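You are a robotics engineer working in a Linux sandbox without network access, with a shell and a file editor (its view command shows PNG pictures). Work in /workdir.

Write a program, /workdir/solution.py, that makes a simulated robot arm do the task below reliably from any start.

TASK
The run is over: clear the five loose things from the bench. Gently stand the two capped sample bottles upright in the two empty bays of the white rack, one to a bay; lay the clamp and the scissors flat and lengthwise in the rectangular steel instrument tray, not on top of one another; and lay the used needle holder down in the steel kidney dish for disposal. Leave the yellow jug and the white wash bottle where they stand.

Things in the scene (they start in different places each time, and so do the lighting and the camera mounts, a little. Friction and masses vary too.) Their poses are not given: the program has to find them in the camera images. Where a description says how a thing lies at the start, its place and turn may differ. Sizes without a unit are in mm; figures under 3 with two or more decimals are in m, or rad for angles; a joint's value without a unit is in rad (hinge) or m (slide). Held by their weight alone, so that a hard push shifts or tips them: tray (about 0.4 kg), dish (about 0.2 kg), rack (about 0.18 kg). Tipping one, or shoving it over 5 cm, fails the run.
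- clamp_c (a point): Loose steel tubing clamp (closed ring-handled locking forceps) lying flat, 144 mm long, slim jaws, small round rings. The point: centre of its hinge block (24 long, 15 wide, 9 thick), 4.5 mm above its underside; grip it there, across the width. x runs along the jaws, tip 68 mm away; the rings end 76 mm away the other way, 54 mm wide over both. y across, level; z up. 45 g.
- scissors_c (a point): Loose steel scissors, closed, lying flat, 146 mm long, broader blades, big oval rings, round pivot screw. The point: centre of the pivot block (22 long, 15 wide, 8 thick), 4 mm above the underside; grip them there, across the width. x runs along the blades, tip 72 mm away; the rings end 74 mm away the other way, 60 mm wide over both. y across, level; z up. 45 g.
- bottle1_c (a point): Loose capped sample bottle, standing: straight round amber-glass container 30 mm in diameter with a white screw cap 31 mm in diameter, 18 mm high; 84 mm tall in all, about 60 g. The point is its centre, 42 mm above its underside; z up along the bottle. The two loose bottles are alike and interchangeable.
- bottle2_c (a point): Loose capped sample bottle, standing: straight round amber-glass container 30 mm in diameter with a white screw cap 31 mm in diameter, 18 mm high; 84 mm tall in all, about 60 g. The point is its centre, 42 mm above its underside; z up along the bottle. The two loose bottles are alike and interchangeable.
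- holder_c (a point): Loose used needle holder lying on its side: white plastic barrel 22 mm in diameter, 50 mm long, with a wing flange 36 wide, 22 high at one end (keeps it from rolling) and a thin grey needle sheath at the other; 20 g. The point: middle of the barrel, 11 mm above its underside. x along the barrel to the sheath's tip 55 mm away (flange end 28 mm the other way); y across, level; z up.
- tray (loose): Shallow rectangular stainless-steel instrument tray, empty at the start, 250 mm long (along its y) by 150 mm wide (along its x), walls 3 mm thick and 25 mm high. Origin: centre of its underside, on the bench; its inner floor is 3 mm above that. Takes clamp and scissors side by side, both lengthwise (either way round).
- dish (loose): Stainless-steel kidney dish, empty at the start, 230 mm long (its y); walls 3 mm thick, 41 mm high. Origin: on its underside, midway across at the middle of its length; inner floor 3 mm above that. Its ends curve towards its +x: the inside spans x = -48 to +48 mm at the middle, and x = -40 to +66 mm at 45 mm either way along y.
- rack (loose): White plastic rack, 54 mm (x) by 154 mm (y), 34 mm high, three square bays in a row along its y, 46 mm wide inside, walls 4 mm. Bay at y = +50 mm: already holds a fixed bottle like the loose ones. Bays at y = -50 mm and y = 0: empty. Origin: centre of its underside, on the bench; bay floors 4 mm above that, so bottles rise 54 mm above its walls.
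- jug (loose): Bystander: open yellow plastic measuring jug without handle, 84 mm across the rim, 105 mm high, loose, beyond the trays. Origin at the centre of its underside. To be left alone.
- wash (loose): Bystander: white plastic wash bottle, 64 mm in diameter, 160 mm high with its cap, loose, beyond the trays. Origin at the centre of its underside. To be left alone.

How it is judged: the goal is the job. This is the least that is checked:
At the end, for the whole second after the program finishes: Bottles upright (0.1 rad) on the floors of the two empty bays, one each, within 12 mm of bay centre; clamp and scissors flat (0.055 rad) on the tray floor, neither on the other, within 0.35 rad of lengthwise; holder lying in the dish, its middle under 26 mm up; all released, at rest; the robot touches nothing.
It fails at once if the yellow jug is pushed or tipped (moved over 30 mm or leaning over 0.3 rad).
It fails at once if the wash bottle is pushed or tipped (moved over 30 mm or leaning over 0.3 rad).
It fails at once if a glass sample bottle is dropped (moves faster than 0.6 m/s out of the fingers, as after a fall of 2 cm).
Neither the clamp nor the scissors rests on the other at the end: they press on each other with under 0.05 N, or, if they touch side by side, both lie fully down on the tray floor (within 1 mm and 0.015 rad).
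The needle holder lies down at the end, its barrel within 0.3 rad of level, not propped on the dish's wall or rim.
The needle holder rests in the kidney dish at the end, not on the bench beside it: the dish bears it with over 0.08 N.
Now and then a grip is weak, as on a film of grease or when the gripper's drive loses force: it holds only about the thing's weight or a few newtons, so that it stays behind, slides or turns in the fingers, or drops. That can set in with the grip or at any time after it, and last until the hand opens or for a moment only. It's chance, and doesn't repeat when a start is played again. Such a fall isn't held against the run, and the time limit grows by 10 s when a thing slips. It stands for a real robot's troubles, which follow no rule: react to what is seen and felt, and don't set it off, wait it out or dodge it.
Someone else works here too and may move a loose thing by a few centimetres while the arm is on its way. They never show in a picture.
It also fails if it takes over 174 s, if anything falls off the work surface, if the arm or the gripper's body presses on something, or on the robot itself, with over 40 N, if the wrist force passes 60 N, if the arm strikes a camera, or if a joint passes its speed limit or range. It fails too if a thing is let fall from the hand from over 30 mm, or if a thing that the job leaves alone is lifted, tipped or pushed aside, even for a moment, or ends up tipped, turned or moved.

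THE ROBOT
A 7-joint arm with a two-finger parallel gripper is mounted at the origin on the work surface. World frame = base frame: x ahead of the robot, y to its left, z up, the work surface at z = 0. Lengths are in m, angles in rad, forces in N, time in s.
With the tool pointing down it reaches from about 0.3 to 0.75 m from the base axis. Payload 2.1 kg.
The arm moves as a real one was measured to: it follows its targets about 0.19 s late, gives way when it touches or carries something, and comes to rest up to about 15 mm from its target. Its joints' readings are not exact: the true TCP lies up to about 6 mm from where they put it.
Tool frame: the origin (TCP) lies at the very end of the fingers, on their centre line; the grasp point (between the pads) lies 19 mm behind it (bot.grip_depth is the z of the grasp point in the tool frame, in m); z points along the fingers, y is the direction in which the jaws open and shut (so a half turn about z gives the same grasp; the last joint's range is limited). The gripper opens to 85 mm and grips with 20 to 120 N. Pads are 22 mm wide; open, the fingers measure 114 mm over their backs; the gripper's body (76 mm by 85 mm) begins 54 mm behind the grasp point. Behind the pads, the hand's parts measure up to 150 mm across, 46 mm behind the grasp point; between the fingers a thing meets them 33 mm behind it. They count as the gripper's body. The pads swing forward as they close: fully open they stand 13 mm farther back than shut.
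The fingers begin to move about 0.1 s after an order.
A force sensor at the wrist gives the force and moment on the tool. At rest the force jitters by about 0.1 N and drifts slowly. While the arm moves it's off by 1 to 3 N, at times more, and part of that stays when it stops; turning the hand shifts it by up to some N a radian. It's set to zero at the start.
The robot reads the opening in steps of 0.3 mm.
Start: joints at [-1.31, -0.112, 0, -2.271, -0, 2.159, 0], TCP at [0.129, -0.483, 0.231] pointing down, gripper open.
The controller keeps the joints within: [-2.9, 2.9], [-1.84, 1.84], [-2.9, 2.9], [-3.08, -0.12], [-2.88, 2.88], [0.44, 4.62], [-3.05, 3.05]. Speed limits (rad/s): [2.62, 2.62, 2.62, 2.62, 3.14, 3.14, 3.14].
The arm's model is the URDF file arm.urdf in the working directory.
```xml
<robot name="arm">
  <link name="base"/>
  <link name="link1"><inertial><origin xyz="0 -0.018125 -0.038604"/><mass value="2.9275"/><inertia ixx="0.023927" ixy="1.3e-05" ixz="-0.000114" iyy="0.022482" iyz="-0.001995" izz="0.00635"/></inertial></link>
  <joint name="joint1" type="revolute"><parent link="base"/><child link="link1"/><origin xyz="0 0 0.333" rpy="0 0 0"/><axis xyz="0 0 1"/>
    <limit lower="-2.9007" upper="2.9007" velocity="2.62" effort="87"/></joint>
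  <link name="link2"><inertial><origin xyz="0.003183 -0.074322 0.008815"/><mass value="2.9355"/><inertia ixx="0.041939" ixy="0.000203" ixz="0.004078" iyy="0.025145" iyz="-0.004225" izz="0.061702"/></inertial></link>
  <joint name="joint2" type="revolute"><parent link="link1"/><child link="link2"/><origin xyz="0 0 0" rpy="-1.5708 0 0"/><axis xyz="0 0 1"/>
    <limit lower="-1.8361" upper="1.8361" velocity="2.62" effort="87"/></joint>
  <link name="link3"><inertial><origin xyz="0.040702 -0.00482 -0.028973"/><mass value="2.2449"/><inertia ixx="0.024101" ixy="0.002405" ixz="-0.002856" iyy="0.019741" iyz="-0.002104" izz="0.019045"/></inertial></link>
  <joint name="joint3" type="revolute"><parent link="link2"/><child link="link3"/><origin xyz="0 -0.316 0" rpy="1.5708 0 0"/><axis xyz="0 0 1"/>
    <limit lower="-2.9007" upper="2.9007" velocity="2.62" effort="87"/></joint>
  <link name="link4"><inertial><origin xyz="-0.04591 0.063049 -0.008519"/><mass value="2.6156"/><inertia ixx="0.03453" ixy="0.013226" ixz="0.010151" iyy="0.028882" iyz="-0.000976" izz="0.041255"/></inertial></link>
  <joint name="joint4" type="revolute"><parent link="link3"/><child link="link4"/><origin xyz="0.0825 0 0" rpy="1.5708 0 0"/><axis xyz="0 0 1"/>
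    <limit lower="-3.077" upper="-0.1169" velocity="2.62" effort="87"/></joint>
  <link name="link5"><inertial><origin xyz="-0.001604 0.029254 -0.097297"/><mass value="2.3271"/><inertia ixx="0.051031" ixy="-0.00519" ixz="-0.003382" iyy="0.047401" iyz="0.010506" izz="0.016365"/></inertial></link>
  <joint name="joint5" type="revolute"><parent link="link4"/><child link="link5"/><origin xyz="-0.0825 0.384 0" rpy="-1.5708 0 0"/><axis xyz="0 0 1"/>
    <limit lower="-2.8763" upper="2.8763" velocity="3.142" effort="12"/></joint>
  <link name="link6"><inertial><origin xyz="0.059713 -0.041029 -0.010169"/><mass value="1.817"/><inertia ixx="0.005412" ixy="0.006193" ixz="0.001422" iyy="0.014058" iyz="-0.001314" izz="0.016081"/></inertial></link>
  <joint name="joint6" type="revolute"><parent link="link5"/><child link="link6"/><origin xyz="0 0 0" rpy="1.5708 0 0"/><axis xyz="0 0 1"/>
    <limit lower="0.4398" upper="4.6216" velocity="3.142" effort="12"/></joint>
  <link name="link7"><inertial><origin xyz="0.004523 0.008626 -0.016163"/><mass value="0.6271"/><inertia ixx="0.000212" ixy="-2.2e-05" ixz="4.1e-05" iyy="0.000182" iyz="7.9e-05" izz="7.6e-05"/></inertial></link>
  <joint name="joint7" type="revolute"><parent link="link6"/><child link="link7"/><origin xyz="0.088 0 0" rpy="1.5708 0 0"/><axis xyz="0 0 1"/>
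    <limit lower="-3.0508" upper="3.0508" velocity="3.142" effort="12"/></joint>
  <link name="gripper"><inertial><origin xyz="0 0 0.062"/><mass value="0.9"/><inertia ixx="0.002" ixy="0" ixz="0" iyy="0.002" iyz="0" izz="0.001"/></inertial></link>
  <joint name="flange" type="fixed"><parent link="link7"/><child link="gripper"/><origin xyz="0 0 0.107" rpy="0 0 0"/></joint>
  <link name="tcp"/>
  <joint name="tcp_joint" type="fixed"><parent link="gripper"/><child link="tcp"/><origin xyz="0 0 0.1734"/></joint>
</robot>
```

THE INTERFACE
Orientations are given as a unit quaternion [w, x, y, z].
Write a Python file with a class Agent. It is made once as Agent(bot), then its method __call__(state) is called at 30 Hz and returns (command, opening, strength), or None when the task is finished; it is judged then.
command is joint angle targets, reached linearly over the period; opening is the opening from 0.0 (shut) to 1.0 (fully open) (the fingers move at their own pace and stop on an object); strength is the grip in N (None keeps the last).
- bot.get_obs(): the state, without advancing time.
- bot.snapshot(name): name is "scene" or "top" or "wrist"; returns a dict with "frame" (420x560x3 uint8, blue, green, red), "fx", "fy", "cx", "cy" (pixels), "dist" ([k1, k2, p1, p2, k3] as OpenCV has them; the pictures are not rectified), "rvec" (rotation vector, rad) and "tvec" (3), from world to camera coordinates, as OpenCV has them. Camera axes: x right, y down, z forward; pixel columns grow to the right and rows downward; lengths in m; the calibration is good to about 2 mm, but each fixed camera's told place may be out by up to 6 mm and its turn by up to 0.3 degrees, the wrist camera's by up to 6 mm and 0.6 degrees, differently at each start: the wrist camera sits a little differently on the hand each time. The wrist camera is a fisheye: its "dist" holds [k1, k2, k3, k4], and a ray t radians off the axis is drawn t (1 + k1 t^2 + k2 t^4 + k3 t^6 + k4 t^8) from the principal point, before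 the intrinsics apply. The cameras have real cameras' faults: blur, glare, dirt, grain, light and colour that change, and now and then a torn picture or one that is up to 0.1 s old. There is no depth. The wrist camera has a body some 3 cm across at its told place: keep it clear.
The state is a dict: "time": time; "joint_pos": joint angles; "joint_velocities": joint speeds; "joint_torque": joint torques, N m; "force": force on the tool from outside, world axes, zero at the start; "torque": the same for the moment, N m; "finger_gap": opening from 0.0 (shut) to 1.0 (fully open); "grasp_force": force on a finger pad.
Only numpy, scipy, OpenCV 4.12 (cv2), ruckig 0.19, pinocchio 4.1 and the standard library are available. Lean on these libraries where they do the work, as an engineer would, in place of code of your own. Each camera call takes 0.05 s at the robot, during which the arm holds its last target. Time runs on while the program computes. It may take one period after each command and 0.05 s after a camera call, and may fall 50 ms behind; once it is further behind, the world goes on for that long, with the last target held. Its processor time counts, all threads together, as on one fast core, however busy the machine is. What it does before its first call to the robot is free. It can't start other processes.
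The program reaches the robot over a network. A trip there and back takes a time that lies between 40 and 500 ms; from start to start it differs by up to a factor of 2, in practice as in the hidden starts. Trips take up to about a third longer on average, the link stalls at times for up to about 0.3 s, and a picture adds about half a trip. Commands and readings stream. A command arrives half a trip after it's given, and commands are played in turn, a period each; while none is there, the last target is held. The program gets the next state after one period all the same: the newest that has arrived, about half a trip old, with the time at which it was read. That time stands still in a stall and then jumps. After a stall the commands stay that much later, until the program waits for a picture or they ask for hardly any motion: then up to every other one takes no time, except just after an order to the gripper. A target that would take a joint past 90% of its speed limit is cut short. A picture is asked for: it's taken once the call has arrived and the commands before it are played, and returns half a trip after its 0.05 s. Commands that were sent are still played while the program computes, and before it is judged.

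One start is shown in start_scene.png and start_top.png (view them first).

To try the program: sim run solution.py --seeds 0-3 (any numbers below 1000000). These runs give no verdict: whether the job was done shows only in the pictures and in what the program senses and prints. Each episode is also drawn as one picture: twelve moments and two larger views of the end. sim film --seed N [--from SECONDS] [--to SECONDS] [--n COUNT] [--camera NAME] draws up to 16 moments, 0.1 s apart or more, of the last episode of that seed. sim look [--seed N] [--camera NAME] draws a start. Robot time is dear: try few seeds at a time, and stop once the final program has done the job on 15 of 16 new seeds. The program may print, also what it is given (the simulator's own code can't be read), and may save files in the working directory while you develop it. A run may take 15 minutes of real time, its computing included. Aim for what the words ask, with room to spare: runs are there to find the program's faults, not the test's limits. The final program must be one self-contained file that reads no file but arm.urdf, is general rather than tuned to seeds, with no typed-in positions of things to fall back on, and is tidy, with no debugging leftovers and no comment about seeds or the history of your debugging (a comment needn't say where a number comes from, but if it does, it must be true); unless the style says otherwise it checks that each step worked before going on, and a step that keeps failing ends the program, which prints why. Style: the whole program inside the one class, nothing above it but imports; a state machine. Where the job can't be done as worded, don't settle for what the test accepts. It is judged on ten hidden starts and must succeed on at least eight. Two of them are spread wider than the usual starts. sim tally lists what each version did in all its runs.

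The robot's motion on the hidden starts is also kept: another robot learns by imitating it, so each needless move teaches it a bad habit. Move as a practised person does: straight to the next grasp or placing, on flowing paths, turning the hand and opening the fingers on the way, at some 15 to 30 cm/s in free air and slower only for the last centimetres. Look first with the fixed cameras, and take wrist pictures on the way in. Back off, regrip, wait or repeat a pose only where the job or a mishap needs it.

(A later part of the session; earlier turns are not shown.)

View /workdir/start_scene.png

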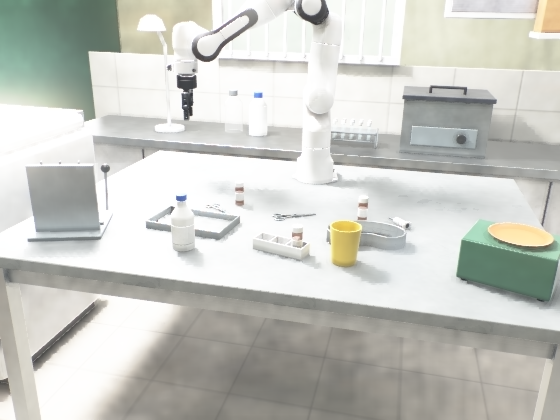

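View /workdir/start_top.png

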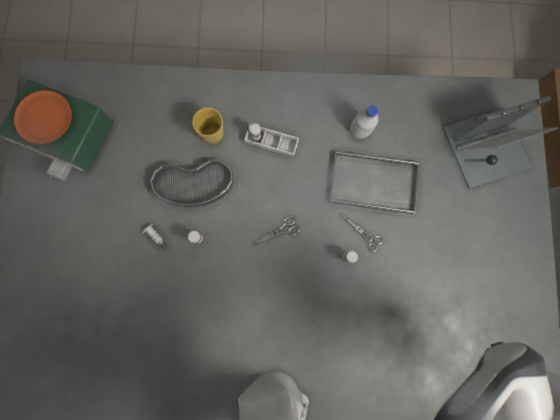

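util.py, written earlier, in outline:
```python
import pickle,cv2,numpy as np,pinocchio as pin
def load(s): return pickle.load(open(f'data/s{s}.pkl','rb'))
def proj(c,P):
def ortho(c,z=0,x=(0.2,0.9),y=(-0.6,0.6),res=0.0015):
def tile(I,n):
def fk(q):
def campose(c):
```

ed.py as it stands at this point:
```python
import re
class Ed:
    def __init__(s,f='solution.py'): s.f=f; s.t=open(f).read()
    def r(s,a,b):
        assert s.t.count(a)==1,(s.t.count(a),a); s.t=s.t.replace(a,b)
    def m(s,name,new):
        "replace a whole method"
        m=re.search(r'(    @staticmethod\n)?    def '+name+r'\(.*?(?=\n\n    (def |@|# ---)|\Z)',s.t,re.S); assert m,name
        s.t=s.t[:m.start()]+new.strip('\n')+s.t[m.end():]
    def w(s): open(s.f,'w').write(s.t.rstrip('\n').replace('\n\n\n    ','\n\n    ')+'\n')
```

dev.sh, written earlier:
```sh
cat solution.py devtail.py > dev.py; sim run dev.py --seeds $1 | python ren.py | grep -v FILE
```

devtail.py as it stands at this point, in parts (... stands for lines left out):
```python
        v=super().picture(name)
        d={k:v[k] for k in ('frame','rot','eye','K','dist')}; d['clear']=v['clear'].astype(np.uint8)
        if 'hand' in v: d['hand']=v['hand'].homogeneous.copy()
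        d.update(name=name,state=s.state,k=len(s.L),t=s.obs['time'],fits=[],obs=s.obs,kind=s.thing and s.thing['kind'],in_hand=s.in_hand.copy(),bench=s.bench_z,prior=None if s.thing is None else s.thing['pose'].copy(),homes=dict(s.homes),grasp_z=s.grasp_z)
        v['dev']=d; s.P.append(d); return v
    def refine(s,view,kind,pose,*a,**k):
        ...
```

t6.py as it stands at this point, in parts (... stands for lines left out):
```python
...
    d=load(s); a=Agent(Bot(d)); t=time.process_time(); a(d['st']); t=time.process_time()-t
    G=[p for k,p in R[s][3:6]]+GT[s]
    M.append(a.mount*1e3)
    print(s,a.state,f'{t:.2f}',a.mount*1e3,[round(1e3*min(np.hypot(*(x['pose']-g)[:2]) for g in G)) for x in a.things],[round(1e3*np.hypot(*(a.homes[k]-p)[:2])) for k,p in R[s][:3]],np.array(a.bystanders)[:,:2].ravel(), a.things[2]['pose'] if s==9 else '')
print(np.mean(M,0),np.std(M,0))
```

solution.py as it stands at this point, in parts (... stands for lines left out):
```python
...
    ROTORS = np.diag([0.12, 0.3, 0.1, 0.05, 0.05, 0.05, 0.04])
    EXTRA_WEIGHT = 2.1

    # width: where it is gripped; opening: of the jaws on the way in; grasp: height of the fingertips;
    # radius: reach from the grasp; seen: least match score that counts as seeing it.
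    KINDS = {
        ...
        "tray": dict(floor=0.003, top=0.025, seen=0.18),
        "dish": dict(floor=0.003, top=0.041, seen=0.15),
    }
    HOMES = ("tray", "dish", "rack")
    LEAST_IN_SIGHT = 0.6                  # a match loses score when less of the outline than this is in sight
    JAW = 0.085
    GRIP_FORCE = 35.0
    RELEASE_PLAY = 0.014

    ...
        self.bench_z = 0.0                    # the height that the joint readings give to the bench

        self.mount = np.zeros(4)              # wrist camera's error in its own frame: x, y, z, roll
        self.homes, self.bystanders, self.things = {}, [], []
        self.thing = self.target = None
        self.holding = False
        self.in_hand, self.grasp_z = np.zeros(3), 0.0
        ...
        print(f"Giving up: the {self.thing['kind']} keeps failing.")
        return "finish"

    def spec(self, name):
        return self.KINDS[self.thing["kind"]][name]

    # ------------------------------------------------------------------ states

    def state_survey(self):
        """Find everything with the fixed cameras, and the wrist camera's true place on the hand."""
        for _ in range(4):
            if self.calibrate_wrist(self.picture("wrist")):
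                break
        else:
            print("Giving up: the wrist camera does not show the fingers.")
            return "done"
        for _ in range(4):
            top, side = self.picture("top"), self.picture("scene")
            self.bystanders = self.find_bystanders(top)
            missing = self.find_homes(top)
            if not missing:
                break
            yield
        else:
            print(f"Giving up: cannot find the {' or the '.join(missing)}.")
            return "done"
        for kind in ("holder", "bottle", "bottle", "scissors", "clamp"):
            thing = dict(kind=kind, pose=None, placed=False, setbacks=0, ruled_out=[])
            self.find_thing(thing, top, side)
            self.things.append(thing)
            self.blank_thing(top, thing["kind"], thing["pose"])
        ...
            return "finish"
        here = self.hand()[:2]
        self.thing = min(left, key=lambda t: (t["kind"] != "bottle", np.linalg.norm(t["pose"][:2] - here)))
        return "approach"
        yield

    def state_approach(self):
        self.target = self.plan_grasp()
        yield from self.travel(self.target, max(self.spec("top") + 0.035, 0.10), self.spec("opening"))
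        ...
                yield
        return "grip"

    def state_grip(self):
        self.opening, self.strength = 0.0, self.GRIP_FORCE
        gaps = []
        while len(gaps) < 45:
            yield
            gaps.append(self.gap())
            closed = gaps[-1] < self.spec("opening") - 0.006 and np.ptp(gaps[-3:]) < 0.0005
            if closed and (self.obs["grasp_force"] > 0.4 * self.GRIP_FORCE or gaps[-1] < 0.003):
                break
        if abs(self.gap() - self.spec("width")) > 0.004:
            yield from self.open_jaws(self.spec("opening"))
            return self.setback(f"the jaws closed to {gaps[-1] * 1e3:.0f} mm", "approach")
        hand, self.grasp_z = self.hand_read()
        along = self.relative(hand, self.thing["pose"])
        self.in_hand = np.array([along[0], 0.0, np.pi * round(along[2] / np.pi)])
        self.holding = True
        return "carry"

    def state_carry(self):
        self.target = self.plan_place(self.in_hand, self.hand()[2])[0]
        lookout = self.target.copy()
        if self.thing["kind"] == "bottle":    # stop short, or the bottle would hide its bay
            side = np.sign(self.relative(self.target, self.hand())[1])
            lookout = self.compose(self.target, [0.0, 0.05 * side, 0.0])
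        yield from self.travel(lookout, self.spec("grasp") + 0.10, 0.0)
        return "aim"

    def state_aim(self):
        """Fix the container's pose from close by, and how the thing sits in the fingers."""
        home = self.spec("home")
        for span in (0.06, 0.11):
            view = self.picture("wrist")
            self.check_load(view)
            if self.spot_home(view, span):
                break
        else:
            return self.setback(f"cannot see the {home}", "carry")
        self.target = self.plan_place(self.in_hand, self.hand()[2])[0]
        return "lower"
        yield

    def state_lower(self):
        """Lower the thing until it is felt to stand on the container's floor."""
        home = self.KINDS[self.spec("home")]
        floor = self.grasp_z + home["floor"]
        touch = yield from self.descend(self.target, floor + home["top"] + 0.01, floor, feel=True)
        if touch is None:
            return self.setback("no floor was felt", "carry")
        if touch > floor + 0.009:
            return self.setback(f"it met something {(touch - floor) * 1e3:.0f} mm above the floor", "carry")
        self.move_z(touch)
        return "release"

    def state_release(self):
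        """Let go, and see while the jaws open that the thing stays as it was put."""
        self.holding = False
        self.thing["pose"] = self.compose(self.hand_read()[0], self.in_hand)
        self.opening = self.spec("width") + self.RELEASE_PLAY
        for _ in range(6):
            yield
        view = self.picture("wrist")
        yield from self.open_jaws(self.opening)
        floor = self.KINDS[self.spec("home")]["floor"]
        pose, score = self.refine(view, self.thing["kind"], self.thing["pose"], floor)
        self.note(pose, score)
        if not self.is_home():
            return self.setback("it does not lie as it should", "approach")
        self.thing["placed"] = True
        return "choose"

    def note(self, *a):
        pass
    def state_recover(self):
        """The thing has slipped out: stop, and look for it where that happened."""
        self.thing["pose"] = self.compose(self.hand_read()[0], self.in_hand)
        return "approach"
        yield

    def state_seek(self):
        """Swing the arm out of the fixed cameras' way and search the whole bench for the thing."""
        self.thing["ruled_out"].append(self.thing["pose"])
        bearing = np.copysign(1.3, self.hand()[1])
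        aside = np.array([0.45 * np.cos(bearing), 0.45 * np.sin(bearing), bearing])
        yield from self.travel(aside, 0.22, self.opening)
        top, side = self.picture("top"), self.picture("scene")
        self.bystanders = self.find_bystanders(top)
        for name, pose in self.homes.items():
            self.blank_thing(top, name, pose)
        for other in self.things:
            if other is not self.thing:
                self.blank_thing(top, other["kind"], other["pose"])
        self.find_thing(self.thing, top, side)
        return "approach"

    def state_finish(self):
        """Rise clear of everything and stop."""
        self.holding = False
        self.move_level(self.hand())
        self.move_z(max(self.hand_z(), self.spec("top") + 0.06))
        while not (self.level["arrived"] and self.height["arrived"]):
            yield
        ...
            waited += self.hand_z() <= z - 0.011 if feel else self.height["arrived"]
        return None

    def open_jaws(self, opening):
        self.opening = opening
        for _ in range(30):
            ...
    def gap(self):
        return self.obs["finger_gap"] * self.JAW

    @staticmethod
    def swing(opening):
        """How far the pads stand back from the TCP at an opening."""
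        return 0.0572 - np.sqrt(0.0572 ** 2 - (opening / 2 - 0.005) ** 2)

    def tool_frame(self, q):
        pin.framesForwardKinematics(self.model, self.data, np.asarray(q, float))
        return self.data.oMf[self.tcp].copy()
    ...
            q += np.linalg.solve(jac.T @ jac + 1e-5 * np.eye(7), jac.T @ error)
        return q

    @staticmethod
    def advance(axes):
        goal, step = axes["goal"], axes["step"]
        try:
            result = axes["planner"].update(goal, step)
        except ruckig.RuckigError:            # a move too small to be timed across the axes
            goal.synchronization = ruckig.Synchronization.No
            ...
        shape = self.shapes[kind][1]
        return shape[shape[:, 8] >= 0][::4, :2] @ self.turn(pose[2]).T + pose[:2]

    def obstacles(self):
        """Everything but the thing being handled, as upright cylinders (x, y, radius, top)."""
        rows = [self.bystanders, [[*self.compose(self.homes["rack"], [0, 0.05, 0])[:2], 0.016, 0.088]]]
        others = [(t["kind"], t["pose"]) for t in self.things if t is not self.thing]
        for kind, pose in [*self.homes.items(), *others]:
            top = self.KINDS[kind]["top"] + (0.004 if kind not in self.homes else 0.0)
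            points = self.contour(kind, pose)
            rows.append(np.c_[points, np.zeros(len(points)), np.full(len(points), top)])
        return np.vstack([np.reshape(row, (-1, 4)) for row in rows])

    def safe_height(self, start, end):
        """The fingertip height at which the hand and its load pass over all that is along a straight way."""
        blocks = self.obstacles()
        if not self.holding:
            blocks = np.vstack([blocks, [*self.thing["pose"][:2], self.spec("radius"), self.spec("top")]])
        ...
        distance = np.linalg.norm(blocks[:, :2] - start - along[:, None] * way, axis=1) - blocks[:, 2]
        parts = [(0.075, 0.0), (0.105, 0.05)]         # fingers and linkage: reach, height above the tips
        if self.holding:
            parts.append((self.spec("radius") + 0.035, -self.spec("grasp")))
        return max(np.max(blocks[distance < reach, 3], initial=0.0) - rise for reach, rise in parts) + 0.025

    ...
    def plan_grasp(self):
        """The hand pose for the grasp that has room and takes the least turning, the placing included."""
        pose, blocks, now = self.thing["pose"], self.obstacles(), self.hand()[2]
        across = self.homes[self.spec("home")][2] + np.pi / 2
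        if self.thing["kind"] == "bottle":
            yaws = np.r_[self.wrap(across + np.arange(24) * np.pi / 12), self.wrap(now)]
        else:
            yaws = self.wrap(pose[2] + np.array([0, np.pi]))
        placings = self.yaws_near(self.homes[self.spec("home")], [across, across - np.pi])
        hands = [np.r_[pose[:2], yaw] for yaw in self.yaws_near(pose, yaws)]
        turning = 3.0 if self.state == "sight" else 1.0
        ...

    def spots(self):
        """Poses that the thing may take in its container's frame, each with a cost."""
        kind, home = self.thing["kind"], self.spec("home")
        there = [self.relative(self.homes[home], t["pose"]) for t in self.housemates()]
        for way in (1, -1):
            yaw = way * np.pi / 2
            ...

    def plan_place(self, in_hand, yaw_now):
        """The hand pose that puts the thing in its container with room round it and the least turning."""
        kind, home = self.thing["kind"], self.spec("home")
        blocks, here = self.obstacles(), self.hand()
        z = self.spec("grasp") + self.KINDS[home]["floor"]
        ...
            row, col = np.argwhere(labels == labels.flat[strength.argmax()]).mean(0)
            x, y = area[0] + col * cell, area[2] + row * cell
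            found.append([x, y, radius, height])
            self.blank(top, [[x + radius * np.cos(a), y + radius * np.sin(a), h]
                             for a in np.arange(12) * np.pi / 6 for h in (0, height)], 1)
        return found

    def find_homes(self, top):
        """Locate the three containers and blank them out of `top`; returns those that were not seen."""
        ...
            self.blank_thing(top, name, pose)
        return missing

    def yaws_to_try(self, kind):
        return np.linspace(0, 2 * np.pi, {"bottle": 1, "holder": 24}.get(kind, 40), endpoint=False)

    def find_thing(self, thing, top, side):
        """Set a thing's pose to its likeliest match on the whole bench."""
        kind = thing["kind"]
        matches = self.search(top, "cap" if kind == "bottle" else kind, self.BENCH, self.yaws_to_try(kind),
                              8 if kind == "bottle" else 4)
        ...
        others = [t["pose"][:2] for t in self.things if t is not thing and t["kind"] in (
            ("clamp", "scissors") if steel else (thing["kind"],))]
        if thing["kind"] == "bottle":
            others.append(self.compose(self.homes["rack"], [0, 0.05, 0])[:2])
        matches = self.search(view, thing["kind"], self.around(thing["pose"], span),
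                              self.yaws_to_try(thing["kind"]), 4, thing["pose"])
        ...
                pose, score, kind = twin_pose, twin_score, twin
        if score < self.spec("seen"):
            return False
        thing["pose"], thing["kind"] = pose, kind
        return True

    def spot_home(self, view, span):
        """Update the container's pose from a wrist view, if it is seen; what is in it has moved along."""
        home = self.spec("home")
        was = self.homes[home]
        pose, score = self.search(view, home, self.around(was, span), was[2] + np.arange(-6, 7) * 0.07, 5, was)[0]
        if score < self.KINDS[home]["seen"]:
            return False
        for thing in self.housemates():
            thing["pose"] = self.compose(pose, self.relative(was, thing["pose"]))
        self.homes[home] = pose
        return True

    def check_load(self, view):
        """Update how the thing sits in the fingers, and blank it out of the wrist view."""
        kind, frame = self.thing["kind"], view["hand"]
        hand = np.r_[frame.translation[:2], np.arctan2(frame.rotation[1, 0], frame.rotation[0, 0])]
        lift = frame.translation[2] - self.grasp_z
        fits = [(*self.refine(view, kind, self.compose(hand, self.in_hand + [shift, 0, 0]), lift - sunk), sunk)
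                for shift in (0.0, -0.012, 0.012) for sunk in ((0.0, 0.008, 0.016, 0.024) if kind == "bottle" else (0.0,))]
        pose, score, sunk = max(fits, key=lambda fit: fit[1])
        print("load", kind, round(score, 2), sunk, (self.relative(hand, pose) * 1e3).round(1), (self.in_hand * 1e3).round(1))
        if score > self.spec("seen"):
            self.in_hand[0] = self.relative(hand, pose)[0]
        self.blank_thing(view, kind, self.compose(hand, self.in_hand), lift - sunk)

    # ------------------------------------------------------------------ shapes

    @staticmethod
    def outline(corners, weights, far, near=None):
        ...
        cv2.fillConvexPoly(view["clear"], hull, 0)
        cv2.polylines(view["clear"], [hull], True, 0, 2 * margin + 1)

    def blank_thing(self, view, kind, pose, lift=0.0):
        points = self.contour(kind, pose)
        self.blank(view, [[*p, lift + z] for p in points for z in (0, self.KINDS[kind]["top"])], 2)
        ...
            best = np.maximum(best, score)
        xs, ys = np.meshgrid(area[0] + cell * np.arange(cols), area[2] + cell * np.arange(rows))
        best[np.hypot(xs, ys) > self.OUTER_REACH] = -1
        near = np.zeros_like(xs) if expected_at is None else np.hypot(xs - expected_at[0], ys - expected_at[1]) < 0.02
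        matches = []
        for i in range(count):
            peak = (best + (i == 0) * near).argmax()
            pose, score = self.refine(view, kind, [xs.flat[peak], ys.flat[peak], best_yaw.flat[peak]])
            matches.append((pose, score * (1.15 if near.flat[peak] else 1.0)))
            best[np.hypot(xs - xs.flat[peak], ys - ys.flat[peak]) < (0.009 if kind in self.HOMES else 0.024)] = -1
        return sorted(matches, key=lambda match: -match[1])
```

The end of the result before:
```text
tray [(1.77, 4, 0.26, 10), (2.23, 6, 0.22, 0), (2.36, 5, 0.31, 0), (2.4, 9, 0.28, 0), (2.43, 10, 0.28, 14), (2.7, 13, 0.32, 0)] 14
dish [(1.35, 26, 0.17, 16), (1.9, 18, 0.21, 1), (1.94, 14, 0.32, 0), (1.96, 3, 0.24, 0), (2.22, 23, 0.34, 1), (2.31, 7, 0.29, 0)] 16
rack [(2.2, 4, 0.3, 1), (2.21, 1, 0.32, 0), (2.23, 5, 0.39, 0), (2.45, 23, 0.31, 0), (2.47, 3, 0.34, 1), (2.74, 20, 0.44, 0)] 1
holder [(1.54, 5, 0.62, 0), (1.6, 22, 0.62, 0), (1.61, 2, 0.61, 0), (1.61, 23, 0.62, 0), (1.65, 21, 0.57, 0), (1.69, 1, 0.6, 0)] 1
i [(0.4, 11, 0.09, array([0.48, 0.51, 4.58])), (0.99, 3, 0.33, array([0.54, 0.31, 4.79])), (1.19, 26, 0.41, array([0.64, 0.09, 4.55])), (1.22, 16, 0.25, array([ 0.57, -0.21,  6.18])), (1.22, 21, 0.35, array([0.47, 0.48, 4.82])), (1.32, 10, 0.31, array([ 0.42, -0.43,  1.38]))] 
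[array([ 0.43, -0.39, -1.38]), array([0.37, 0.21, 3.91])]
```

```bash
cd /workdir; export OMP_NUM_THREADS=1 OPENBLAS_NUM_THREADS=1; python - <<'E'
from util import *
d=load(11); d3=load(26)
cv2.imwrite('m.png',tile([ortho(d['top'],res=.002),ortho(d['top2'],res=.002),ortho(d['scene'],res=.002),ortho(d3['top2'],res=.002),ortho(d3['scene'],res=.002),ortho(load(16)['scene'],res=.002)],3))
E
```

View /workdir/m.png

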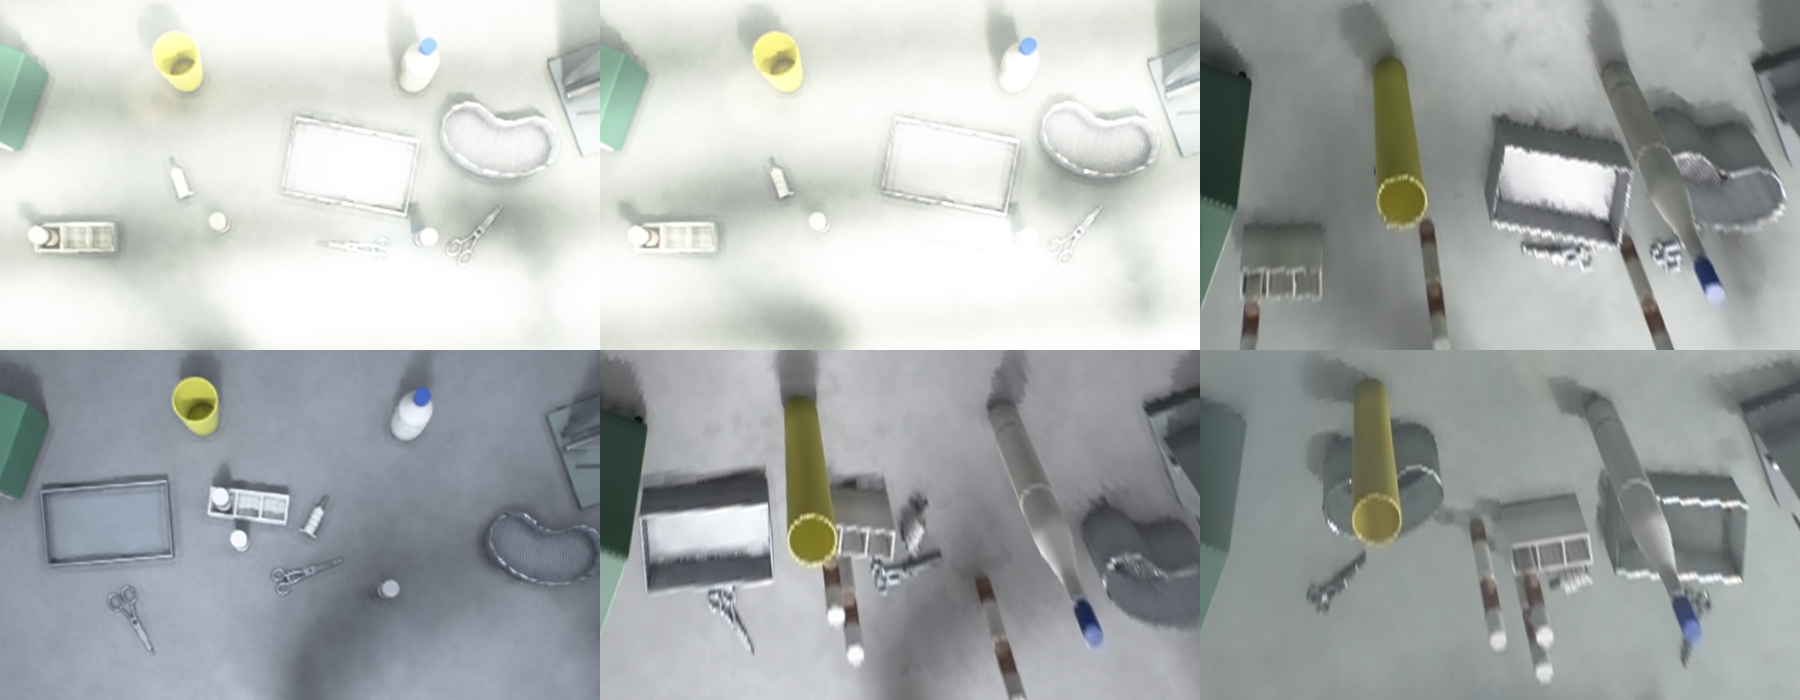

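```bash
cd /workdir; python - <<'E'
from ed import Ed
e=Ed()
e.m('state_survey','''
    def state_survey(self):
        """Find everything with the fixed cameras, and the wrist camera's true place on the hand."""
        if not any(self.calibrate_wrist(self.picture("wrist")) for _ in range(5)):
            print("Giving up: the wrist camera does not show the fingers.")
            return "done"
        side = self.picture("scene")
        for _ in range(4):                    # again only if glare or a torn picture leaves doubt
            top = self.picture("top")
            self.bystanders = self.find_bystanders(top)
            sure = True
            for thing in [*self.homes.values(), *self.things]:
                sure &= self.find(thing, top, side)
                self.blank_thing(top, thing["kind"], thing["pose"])
            if sure:
                break
        return "choose"
        yield
''')
e.r('''        self.homes, self.bystanders, self.things = {}, [], []
''','''        self.homes = {kind: self.make_thing(kind) for kind in ("tray", "dish", "rack")}
        self.things = [self.make_thing(kind) for kind in ("bottle", "bottle", "holder", "scissors", "clamp")]
        self.bystanders = np.zeros((0, 4))
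''')
e.r('''        self.thing = self.target = None''','''        self.thing = self.home = self.target = None''')
e.r('''    def spec(self''','''    @staticmethod
    def make_thing(kind):
        """What is known of a thing or container; `close` says that the wrist camera has fixed its pose."""
        return dict(kind=kind, pose=None, score=-1.0, close=False, ruled_out=[], placed=False, setbacks=0)

    def spec(self''')
e.r('''        return "approach"
        yield

    def state_approach''','''        self.home = self.homes[self.spec("home")]
        return "approach"
        yield

    def state_approach''')
e.r('''    HOMES = ("tray", "dish", "rack")\n''','')
e.r('kind in self.HOMES','kind in self.homes')
e.m('state_aim','''
    def state_aim(self):
        """Fix the container's pose from close by, and how the thing sits in the fingers."""
        for span in (0.06, 0.11):
            view = self.picture("wrist")
            self.check_load(view)
            if self.spot_home(view, span):
                break
        else:
            return self.setback(f"the {self.home['kind']} is not where it was expected", "seek")
        seen_from, self.target = self.hand(), self.plan_place()
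        if np.linalg.norm((self.target - seen_from)[:2]) > 0.10:
            return self.setback(f"the {self.home['kind']} has moved a long way", "carry")
        return "lower"
        yield
''')
e.m('state_carry','''
    def state_carry(self):
        lookout = self.plan_place()
        if self.thing["kind"] == "bottle":    # stop short, or the bottle would hide its bay from the camera
            from_left = self.relative(lookout, self.hand())[1] > 0
            lookout = self.compose(lookout, [0.0, 0.06 if from_left else -0.045, 0.0])
        yield from self.travel(lookout, self.spec("grasp") + 0.10, 0.0)
        return "aim"
''')
e.m('state_lower','''
    def state_lower(self):
        """Lower the thing until it is felt to rest on the container's floor."""
        home = self.KINDS[self.home["kind"]]
        floor = self.grasp_z + home["floor"]
        touch = yield from self.descend(self.target, floor + home["top"] + 0.01, floor, feel=True)
        if touch is not None and touch > floor + 0.009 and self.spec("grasp") == 0:
            print(f"{self.obs['time']:.1f} s, {self.thing['kind']}: one end is down first, easing it flat")
            self.strength = self.LIGHT_GRIP
            touch = yield from self.press(floor)
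        if touch is None:
            return self.setback("no floor was felt", "carry")
        if touch > floor + (0.009 if self.spec("grasp") == 0 else 0.016):
            return self.setback(f"it met something {(touch - floor) * 1e3:.0f} mm above the floor", "carry")
        self.move_z(touch)
        return "release"
''')
e.m('state_release','''
    def state_release(self):
        """Let go, and see while the jaws open that the thing stays as it was put."""
        self.holding = False
        self.thing["pose"] = self.compose(self.hand_read()[0], self.in_hand)
        self.opening = self.spec("width") + self.RELEASE_PLAY
        for _ in range(8):
            yield
        view = self.picture("wrist")
        yield from self.open_jaws(self.opening)
        pose, score = self.refine(view, self.thing["kind"], self.thing["pose"], self.KINDS[self.home["kind"]]["floor"])
        print("rel", self.thing["kind"], round(score, 2), (self.relative(self.thing["pose"], pose) * 1e3).round(1), (self.relative(self.home["pose"], self.thing["pose"]) * 1e3).round(1))
        if score < 0.4 * self.spec("seen") or not self.is_home():
            return self.setback("it is not seen to lie as it should", "approach")
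        self.thing["placed"] = True
        return "choose"
''')
e.m('note','')
e.m('state_seek','''
    def state_seek(self):
        """Search the whole bench: with the arm out of the fixed cameras' way, then with the wrist camera."""
        lost = self.home if self.holding else self.thing
        lost["ruled_out"].append(lost["pose"])
        lost.update(score=-1.0, close=False)
        side = np.copysign(1.0, self.hand()[1])
        for camera, bearing in (("top", 1.3 * side), ("wrist", 0.5 * side), ("wrist", -0.5 * side)):
            station = np.array([0.5 * np.cos(bearing), 0.5 * np.sin(bearing), bearing])
            yield from self.travel(station, 0.28, self.opening)
            for _ in range(2):
                view = self.picture(camera)
                for x, y, radius, height in self.bystanders:
                    self.blank_cylinder(view, x, y, radius, height)
                for other in [*self.homes.values(), *self.things]:
                    if other is not lost and other is not self.thing:
                        self.blank_thing(view, other["kind"], other["pose"])
                if self.find(lost, view):
                    return "carry" if self.holding else "approach"
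        return "carry" if self.holding else "approach"
''')
e.r('''    def open_jaws(''','''    def press(self, z):
        """Go on down to z with a light push, so that a thing that has turned in the fingers turns back.

        Returns the height read at the end.
        """
        free = self.obs["force"][2] - 2.5
        for _ in range(150):
            height = self.hand_read()[1]
            if height < z + 0.003 or height - self.hand_z() > 0.03 or self.obs["force"][2] - free > 16:
                break
            self.sink(self.TOUCH_SPEED)
            yield
        return self.hand_read()[1]

    def open_jaws(''')
e.r("    GRIP_FORCE = 35.0","    GRIP_FORCE, LIGHT_GRIP = 35.0, 20.0")
e.m('state_grip','''
    def state_grip(self):
        """Close the jaws; they must stop at the thing's width, and press."""
        self.opening, self.strength = 0.0, self.GRIP_FORCE
        start, stopped, since = self.gap(), self.gap(), self.obs["time"]
        while self.obs["time"] - since < (0.25 if stopped < start - 0.004 else 1.5):
            yield
            if self.gap() < stopped - 0.0005:
                stopped, since = self.gap(), self.obs["time"]
            elif stopped < start - 0.004 and self.obs["grasp_force"] > 0.6 * self.GRIP_FORCE:
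                break
        gap, force = self.gap(), self.obs["grasp_force"]
        if abs(gap - self.spec("width") + 0.001) > 0.0035 or force < 0.25 * self.GRIP_FORCE:
            yield from self.open_jaws(self.spec("opening"))
            return self.setback(f"the jaws closed to {gap * 1e3:.0f} mm with {force:.0f} N", "approach")
        hand, self.grasp_z = self.hand_read()
        offset = self.relative(hand, self.thing["pose"])
        self.in_hand = np.array([offset[0], 0.0, np.pi * round(offset[2] / np.pi) * (self.spec("grasp") == 0)])
        self.holding = True
        return "carry"
''')
e.m('obstacles','''
    def obstacles(self):
        """Everything but the thing being handled, as upright cylinders (x, y, radius, top)."""
        rows = [self.bystanders, [[*self.fixed_bottle()[:2], 0.016, 0.088]]]
        for other in [*self.homes.values(), *self.things]:
            if other is not self.thing:
                top = self.KINDS[other["kind"]]["top"] + 0.004 * other["placed"]
                rows.append([[x, y, 0.0, top] for x, y in self.contour(other["kind"], other["pose"])])
        return np.vstack(rows)

    def fixed_bottle(self):
        return self.compose(self.homes["rack"]["pose"], [0, 0.05, 0])
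''')
e.r('across = self.homes[self.spec("home")][2] + np.pi / 2','across = self.home["pose"][2] + np.pi / 2')
e.r('self.yaws_near(self.homes[self.spec("home")],','self.yaws_near(self.home["pose"],')
e.r('''        kind, home = self.thing["kind"], self.spec("home")
        there = [self.relative(self.homes[home], t["pose"]) for''','''        kind = self.thing["kind"]
        there = [self.relative(self.home["pose"], t["pose"]) for''')
e.m('plan_place','''
    def plan_place(self):
        """The hand pose that puts the thing in its container with room round it and the least motion."""
        kind, blocks, here = self.thing["kind"], self.obstacles(), self.hand()
        z = self.spec("grasp") + self.KINDS[self.home["kind"]]["floor"]
        moving, turning = (8.0, 3.0) if self.state == "aim" else (1.0, 1.0)
        options = []
        for spot, cost in self.spots():
            pose = self.compose(self.home["pose"], np.array(spot))
            hand = self.compose(pose, self.relative(self.in_hand, np.zeros(3)))
            load = None if kind == "bottle" else self.contour(kind, pose)
            cost += self.crowding(blocks, hand, z, self.spec("width") + self.RELEASE_PLAY, load)
            cost += moving * np.linalg.norm(hand[:2] - here[:2])
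            options += [(cost + turning * abs(yaw - here[2]), np.r_[hand[:2], yaw])
                        for yaw in self.yaws_near(hand, [self.wrap(hand[2])])]
        return min(options, key=lambda option: option[0])[1]
''')
e.r('''        kind, home = self.thing["kind"], self.spec("home")
        x, y, yaw = local = self.relative(self.homes[home], self''','''        kind = self.thing["kind"]
        x, y, yaw = local = self.relative(self.home["pose"], self''')
e.r('''            self.blank(top, [[x + radius * np.cos(a), y + radius * np.sin(a), h]
                             for a in np.arange(12) * np.pi / 6 for h in (0, height)], 1)
        return found''','''            self.blank_cylinder(top, x, y, radius, height)
        return np.array(found)''')
e.r('''    def blank_thing(self''','''    def blank_cylinder(self, view, x, y, radius, height):
        self.blank(view, [[x + radius * np.cos(a), y + radius * np.sin(a), z]
                          for a in np.arange(12) * np.pi / 6 for z in (0, height)], 1)

    def blank_thing(self''')
e.m('find_homes','')
e.m('yaws_to_try','''
    @staticmethod
    def yaws_to_try(kind):
        count = {"bottle": 1, "holder": 24, "clamp": 40, "scissors": 40}.get(kind, 90)
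        return np.linspace(-np.pi, np.pi, count, endpoint=False)
''')
e.m('find_thing','''
    def find(self, thing, view, side=None):
        """Take a thing's best match on the whole bench, if it betters the last; returns whether it is a sure one."""
        kind, yaws = thing["kind"], self.yaws_to_try(thing["kind"])
        if kind == "bottle":
            matches = self.search(view, "cap", self.BENCH, yaws, 8)
        elif kind in self.homes:              # they usually lie lengthwise across the bench
            matches = self.search(view, kind, self.BENCH, yaws[np.abs(yaws) < 0.71], 6)
            if matches[0][1] < 1.2 * self.KINDS[kind]["found"]:
                matches += self.search(view, kind, self.BENCH, yaws[np.abs(yaws) > 0.71], 3)
        else:                                 # keep off the glints and shadows along the other things' edges
            matches = self.search(dict(view, clear=cv2.erode(view["clear"], np.ones((5, 5), np.uint8))),
                                  kind, self.BENCH, yaws, 4)
        scores = np.array([score for _, score in matches])
        if kind == "bottle" and side:         # a cap can vanish in glare, so amber glass in the side view counts too
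            blue, green, red = cv2.split(cv2.blur(side["frame"].astype(np.float32), (5, 3)))
            amber = red - green - 0.5 * np.maximum(green - blue, 0)
            amber = cv2.dilate(np.clip((amber - np.median(amber)) / 15, 0, 1), np.ones((9, 7), np.uint8))
            at = self.project(side, [[*pose[:2], 0.057] for pose, _ in matches]).astype(np.float32)
            scores += 0.3 * cv2.remap(amber, at[None], None, cv2.INTER_LINEAR)[0]
        for wrong in thing["ruled_out"]:
            scores *= [0.6 if np.linalg.norm(wrong[:2] - pose[:2]) < 0.04 else 1.0 for pose, _ in matches]
        if scores.max() > thing["score"]:
            thing.update(pose=matches[scores.argmax()][0], score=scores.max())
        return thing["score"] > self.KINDS[kind]["found"]
''')
e.r('others.append(self.compose(self.homes["rack"], [0, 0.05, 0])[:2])','others.append(self.fixed_bottle()[:2])')
e.r('''        thing["pose"], thing["kind"] = pose, kind''','''        thing.update(pose=pose, kind=kind, close=True)''')
e.m('spot_home','''
    def spot_home(self, view, span):
        """Update the container's pose from a wrist view, if it is seen; what is in it has moved along."""
        kind, was = self.home["kind"], self.home["pose"]
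        pose, score = self.search(view, kind, self.around(was, span), was[2] + np.arange(-6, 7) * 0.07, 5, was)[0]
        if score < self.KINDS[kind]["seen"]:
            return False
        for thing in self.housemates():
            thing["pose"] = self.compose(pose, self.relative(was, thing["pose"]))
        shift = (pose - was) * [1, 1, 0]
        if not any(home["close"] for home in self.homes.values()) and np.linalg.norm(shift) < 0.025:
            self.bystanders[:, :2] += shift[:2]       # the top camera is out by about as much everywhere
            for other in [*self.homes.values(), *self.things]:
                if not other["close"]:
                    other["pose"] = other["pose"] + shift
        self.home.update(pose=pose, close=True)
        return True
''')
e.r("ys - expected_at[1]) < 0.02","ys - expected_at[1]) < 0.024")
e.m('check_load','''
    def check_load(self, view):
        """Blank the held thing out of a wrist view; for a bottle, first see whether it has slid in the fingers."""
        kind, frame = self.thing["kind"], view["hand"]
        hand = np.r_[frame.translation[:2], np.arctan2(frame.rotation[1, 0], frame.rotation[0, 0])]
        if kind == "bottle":
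            fits = [(*self.refine(view, kind, self.compose(hand, self.in_hand + [shift, 0, 0]),
                                  frame.translation[2] - self.grasp_z - slid), slid)
                    for shift in (-0.006, 0.006) for slid in (0.0, 0.009, 0.018, 0.027)]
            pose, score, slid = max(fits, key=lambda fit: fit[1] - 4 * fit[2])
            if score > self.spec("seen"):
                self.in_hand[0] = self.relative(hand, pose)[0]
                self.grasp_z += slid
        self.blank_thing(view, kind, self.compose(hand, self.in_hand), frame.translation[2] - self.grasp_z)
''')
e.r('''parts.append((self.spec("radius") + 0.035, -self.spec("grasp")))''','''parts.append((self.spec("radius") + 0.035, self.bench_z - self.grasp_z))''')
e.r('''yield from self.travel(lookout, self.spec("grasp") + 0.10, 0.0)''','''yield from self.travel(lookout, self.grasp_z + 0.10, 0.0)''')
a=e.t.index('    # width: where'); b=e.t.index('    LEAST_IN_SIGHT =')
e.t=e.t[:a]+'''    # width: where it is gripped; opening: of the jaws on the way in; grasp: height of the fingertips (0: on
    # the bench); radius: reach from the grasp; found, seen: match scores that count from afar and from close by.
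    INSTRUMENT = dict(home="tray", width=0.015, opening=0.042, grasp=0.0, top=0.009, radius=0.08, found=0.3, seen=0.33)
    KINDS = {
        "bottle": dict(home="rack", width=0.031, opening=0.066, grasp=0.054, top=0.084, radius=0.016,
                       found=0.55, seen=0.3),
        "holder": dict(home="dish", width=0.022, opening=0.048, grasp=0.0, top=0.022, radius=0.055,
                       found=0.45, seen=0.35),
        "clamp": INSTRUMENT,
        "scissors": INSTRUMENT,
        "rack": dict(floor=0.004, top=0.034, found=0.22, seen=0.28),
        "tray": dict(floor=0.003, top=0.025, found=0.18, seen=0.25),
        "dish": dict(floor=0.003, top=0.041, found=0.16, seen=0.25),
    }
'''+e.t[b:]
e.w()
E
sed -i "s/homes=dict(s.homes)/homes={k:h['pose'] for k,h in s.homes.items()}/" devtail.py
sed -i "s/for p in R\[s\]\[:3\]\]/XX/; s/a.homes\[k\]-p/a.homes[k]['pose']-p/; s/np.array(a.bystanders)\[:,:2\].ravel(), a.things.*/np.array([x['score'] for x in list(a.homes.values())+a.things]))/" t6.py
export OMP_NUM_THREADS=1 OPENBLAS_NUM_THREADS=1; python t6.py; bash dev.sh 10-17
```

```text
0 approach 2.54 [-2.7  -2.7   0.7  -5.92] [0, 0, 0, 0, 1] [0, 0, 0] [0.43 0.4  0.47 1.16 1.05 0.67 0.53 0.57]
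1 approach 2.64 [ 3.18 -1.56 -0.76 -7.12] [0, 0, 0, 0, 3] [1, 1, 0] [0.5  0.32 0.32 1.15 1.08 0.61 0.46 0.43]
2 approach 2.56 [-1.32 -2.82 -3.   -3.88] [0, 0, 0, 0, 0] [0, 0, 0] [0.33 0.36 0.43 1.11 0.99 0.59 0.64 0.41]
3 approach 2.66 [-0.52  0.8   1.62  4.52] [0, 0, 0, 3, 1] [1, 1, 1] [0.45 0.24 0.34 1.19 1.14 0.64 0.36 0.31]
4 approach 2.70 [-0.4   3.42 -4.66  1.28] [0, 0, 0, 1, 2] [10, 0, 1] [0.26 0.32 0.3  1.18 1.11 0.63 0.34 0.32]
5 approach 10.27 [-2.2   5.82 -2.3  -8.  ] [0, 1, 0, 3, 5] [0, 1, 0] [0.31 0.36 0.38 1.16 1.13 0.62 0.53 0.24]
6 approach 3.02 [-2.3  -0.4   3.1  -1.52] [0, 0, 0, 9, 1] [0, 0, 0] [0.22 0.29 0.41 0.99 0.98 0.57 0.38 0.34]
7 approach 2.60 [ 1.1   0.4  -0.02 -2.92] [0, 0, 0, 2, 1] [0, 0, 0] [0.36 0.29 0.4  1.21 1.19 0.59 0.44 0.39]
8 approach 2.57 [ 1.8  -0.4  -0.4   1.52] [1, 1, 0, 0, 1] [0, 0, 0] [0.39 0.4  0.42 1.07 1.06 0.55 0.57 0.56]
9 approach 10.34 [-3.    0.52  0.24 -4.48] [0, 252, 0, 1, 0] [0, 0, 1] [0.27 0.38 0.34 0.81 0.79 0.42 0.41 0.3 ]
10 approach 2.49 [ 3.18 -1.68 -4.16 -0.16] [0, 1, 0, 0, 1] [14, 0, 0] [0.28 0.39 0.38 1.18 1.18 0.61 0.53 0.31]
11 approach 3.28 [ -2.48  -3.    -3.92 -10.52] [0, 0, 1, 1, 0] [0, 1, 1] [0.37 0.24 0.26 0.97 0.86 0.54 0.39 0.4 ]
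12 approach 2.69 [-0.12  2.02  3.34 -1.88] [0, 0, 0, 0, 0] [0, 0, 0] [0.51 0.28 0.38 1.21 1.18 0.61 0.62 0.46]
13 approach 2.59 [-3.52  0.18  1.44 -1.48] [0, 1, 0, 1, 1] [0, 0, 0] [0.32 0.4  0.44 1.1  1.01 0.59 0.62 0.57]
14 approach 2.53 [-2.02 -1.68 -0.46 -4.32] [0, 0, 0, 1, 2] [0, 0, 0] [0.43 0.32 0.43 1.09 1.01 0.62 0.37 0.31]
15 approach 2.52 [ 5.02  0.98  2.88 -0.28] [0, 0, 1, 0, 0] [0, 0, 0] [0.51 0.43 0.5  1.09 1.09 0.62 0.59 0.57]
16 approach 11.27 [  0.12  -3.     1.2  -11.76] [0, 0, 0, 0, 2] [0, 0, 0] [0.36 0.28 0.43 0.96 0.88 0.59 0.58 0.23]
17 approach 2.46 [ 0.18  3.4   3.22 -9.88] [0, 0, 0, 2, 2] [0, 0, 0] [0.29 0.23 0.4  1.18 1.11 0.59 0.46 0.32]
18 approach 2.38 [-1.32 -3.3   1.72 -3.28] [0, 0, 0, 0, 1] [0, 1, 1] [0.45 0.21 0.3  0.94 0.92 0.68 0.46 0.36]
19 approach 2.58 [ 2.48 -0.3  -1.28 -4.48] [0, 0, 0, 0, 0] [0, 0, 0] [0.42 0.4  0.41 1.17 1.16 0.7  0.68 0.56]
20 approach 2.44 [-0.3   0.92  1.26  7.52] [0, 0, 0, 0, 2] [0, 0, 1] [0.39 0.39 0.38 1.1  1.06 0.58 0.56 0.38]
21 approach 2.53 [-0.3   2.7   0.62  7.32] [0, 0, 0, 0, 1] [0, 0, 0] [0.45 0.34 0.35 1.06 1.04 0.58 0.49 0.37]
22 approach 2.01 [-1.1  -0.4  -3.28  2.92] [0, 1, 0, 0, 0] [0, 0, 0] [0.37 0.34 0.55 1.11 1.05 0.63 0.64 0.57]
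23 approach 2.16 [ -1.5   -1.8    3.58 -10.24] [0, 0, 0, 0, 0] [0, 1, 0] [0.39 0.33 0.31 1.22 1.1  0.62 0.61 0.57]
24 approach 2.63 [ 3.58  5.6  -1.2  -7.52] [0, 0, 0, 0, 0] [1, 0, 1] [0.43 0.43 0.41 1.25 1.23 0.69 0.59 0.53]
25 approach 2.73 [ 3.18 -1.8  -0.88  0.28] [0, 0, 0, 1, 1] [0, 1, 0] [0.48 0.22 0.47 1.13 1.12 0.58 0.38 0.41]
26 approach 2.66 [  0.3   -3.92  -0.54 -10.8 ] [0, 0, 0, 0, 2] [0, 15, 0] [0.37 0.18 0.42 1.19 1.14 0.64 0.41 0.45]
27 approach 2.07 [-3.7   1.78 -3.04  1.52] [0, 1, 0, 0, 0] [0, 0, 0] [0.46 0.4  0.42 1.2  1.18 0.62 0.53 0.56]
[-0.17 -0.01 -0.18 -2.98] [2.3  2.54 2.37 5.25]
seed 10: ran (62.44 s, 1.0 s of it while the program computed)
  peaks (forces smoothed over 0.04 s; joint_speed as a share of its limit): {'wrist_N': 16.32, 'joint_speed': 0.6}
  printed:
    5.9 s, bottle: it left the fingers
    rel bottle 0.51 [-0.1  0.8  0. ] [-1.0000e+00 -7.0000e-01 -1.5734e+03]
    18.4 s, bottle: it left the fingers
    rel bottle 0.52 [0.3 1.2 0. ] [-1.0000e+00 -5.0100e+01 -1.5714e+03]
    rel clamp 0.46 [ 0.8 -0.3  4.4] [ -29.1  -29.  1568.2]
    rel holder 0.45 [0.3 4.1 0. ] [    2.9     7.7 -1323. ]
    rel scissors 0.55 [-0.3 -0.5  4.4] [ 2.7900e+01 -9.0000e-01 -1.5711e+03]
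    59.6 s: all five things are put away.
seed 11: ran (52.37 s, 1.15 s of it while the program computed)
  peaks (forces smoothed over 0.04 s; joint_speed as a share of its limit): {'wrist_N': 12.63, 'joint_speed': 0.57}
  printed:
    rel bottle 0.38 [-1.8  0.4  0. ] [ 1.0000e-01 -2.2000e+00 -1.5745e+03]
    rel bottle 0.35 [-2.6  1.2  0. ] [-5.0000e-01 -5.0800e+01 -1.5715e+03]
    rel holder 0.4 [ 2.   1.  76.3] [   2.7   -8.7 1318.7]
    rel scissors 0.51 [ 2.  -0.   8.9] [   30.5    27.5 -1572.8]
    rel clamp 0.45 [ 0.5 -1.5  8.9] [ -26.5  -15.1 1569.5]
    49.6 s: all five things are put away.
seed 12: ran (50.01 s, 1.25 s of it while the program computed)
  peaks (forces smoothed over 0.04 s; joint_speed as a share of its limit): {'wrist_N': 10.95, 'joint_speed': 0.47}
  printed:
    rel bottle 0.64 [-0.4  0.8  0. ] [-1.0000e+00 -4.0000e-01 -1.5736e+03]
    rel bottle 0.54 [-0.8  1.2  0. ] [-9.0000e-01 -5.0100e+01 -1.5715e+03]
    rel holder 0.41 [-1.7  5.2 61.8] [    3.6     8.4 -1322.8]
    rel clamp 0.4 [0.3 0.8 0. ] [ -28.2  -28.8 1568.5]
    rel scissors 0.37 [ -3.9  -0.9 -11.1] [ 2.6800e+01 -6.0000e-01  1.5701e+03]
    47.3 s: all five things are put away.
seed 13: ran (53.75 s, 1.22 s of it while the program computed)
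  peaks (forces smoothed over 0.04 s; joint_speed as a share of its limit): {'wrist_N': 13.69, 'joint_speed': 0.52}; upsets: ['clamp was moved 32 mm at 11.1 s']
  printed:
    rel bottle 0.52 [ 0.8 -0.2  0. ] [-4.0000e-01  1.0000e-01 -1.5714e+03]
    rel bottle 0.58 [-0.   1.6  0. ] [-5.0000e-01 -4.9700e+01 -1.5713e+03]
    rel holder 0.21 [ 1.3 -2.5 40. ] [   2.7   -8.4 1820.1]
    rel clamp 0.37 [-3.7 -1.2  4.4] [   30.6    26.9 -1573.1]
    rel scissors 0.31 [-1.1  1.3 -2.2] [  -26.9   -15.8 -1572.2]
    51.0 s: all five things are put away.
seed 14: ran (49.01 s, 1.04 s of it while the program computed)
  peaks (forces smoothed over 0.04 s; joint_speed as a share of its limit): {'wrist_N': 10.46, 'joint_speed': 0.47}
  printed:
    rel bottle 0.39 [0.3 0.5 0. ] [-7.0000e-01 -5.0000e-01 -1.5736e+03]
    rel bottle 0.28 [0.8 0.2 0. ] [-4.0000e-01 -5.0500e+01 -1.5734e+03]
    rel clamp 0.34 [-1.7  3.7 -4.4] [   28.8    27.7 -1571.4]
    rel scissors 0.37 [-1.  -4.1  8.9] [ -26.5  -16.  1569.5]
    rel holder 0.26 [ 0.9  0.5 14.5] [   2.7   -8.1 1320.2]
    46.4 s: all five things are put away.
seed 15: ran (52.57 s, 1.12 s of it while the program computed)
  peaks (forces smoothed over 0.04 s; joint_speed as a share of its limit): {'wrist_N': 12.67, 'joint_speed': 0.47}
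  printed:
    rel bottle 0.52 [-0.7 -1.3  0. ] [-2.0000e-01 -8.0000e-01 -1.5738e+03]
    rel bottle 0.49 [-0.7  0.6  0. ] [-4.0000e-01 -5.1100e+01 -1.5738e+03]
    rel scissors 0.43 [ -3.2   5.1 -50.9] [   28.9    27.5 -1572. ]
    rel holder 0.16 [   1.3    5.9 -167.2] [   3.1   -8.4 1818.6]
    rel clamp 0.42 [-2.8  2.9  0. ] [  -27.3   -15.8 -1573.4]
    49.7 s: all five things are put away.
seed 16: ran (63.48 s, 2.46 s of it while the program computed)
  peaks (forces smoothed over 0.04 s; joint_speed as a share of its limit): {'wrist_N': 11.54, 'joint_speed': 0.61}; upsets: ['clamp was moved 20 mm at 32.1 s']
  printed:
    rel bottle 0.45 [0.6 1.3 0. ] [-5.0000e-01  6.0000e-01 -1.5712e+03]
    17.0 s, bottle: it left the fingers
    rel bottle 0.46 [0.6 1.3 0. ] [-2.0000e-01 -4.9800e+01 -1.5712e+03]
    rel holder 0.19 [   5.5    1.5 -130.9] [   2.7   -8.1 1819.5]
    rel clamp 0.24 [-1.2  0.3 37.6] [  -28.8    27.5 -1572.7]
    51.9 s, scissors: it left the fingers
    rel scissors 0.22 [-0.7  1.8 -6.6] [ 2.7300e+01 -3.0000e-01  1.5688e+03]
    60.7 s: all five things are put away.
seed 17: ran (55.41 s, 0.99 s of it while the program computed)
  peaks (forces smoothed over 0.04 s; joint_speed as a share of its limit): {'wrist_N': 12.99, 'joint_speed': 0.52}
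  printed:
    rel bottle 0.52 [-0.7  0.9  0. ] [ 1.0000e-01 -1.5000e+00 -1.5743e+03]
    rel bottle 0.53 [-0.3  0.8  0. ] [-5.0000e-01 -5.1400e+01 -1.5741e+03]
    rel holder 0.43 [ 2.   1.3 -3.6] [   3.1   -9.4 1324.9]
    rel scissors 0.46 [ -1.5   2.1 -15.5] [  -28.7    27.8 -1573.5]
    rel clamp 0.44 [2.1 1.5 2.2] [ 2.8400e+01 -9.0000e-01  1.5689e+03]
    52.6 s: all five things are put away.
seed 10 drawn, picture: /workdir/pics/film_51_10.png
seed 11 drawn, picture: /workdir/pics/film_51_11.png
seed 12 drawn, picture: /workdir/pics/film_51_12.png
seed 13 drawn, picture: /workdir/pics/film_51_13.png
seed 14 drawn, picture: /workdir/pics/film_51_14.png
seed 15 drawn, picture: /workdir/pics/film_51_15.png
seed 16 drawn, picture: /workdir/pics/film_51_16.png
seed 17 drawn, picture: /workdir/pics/film_51_17.png
8 run
```

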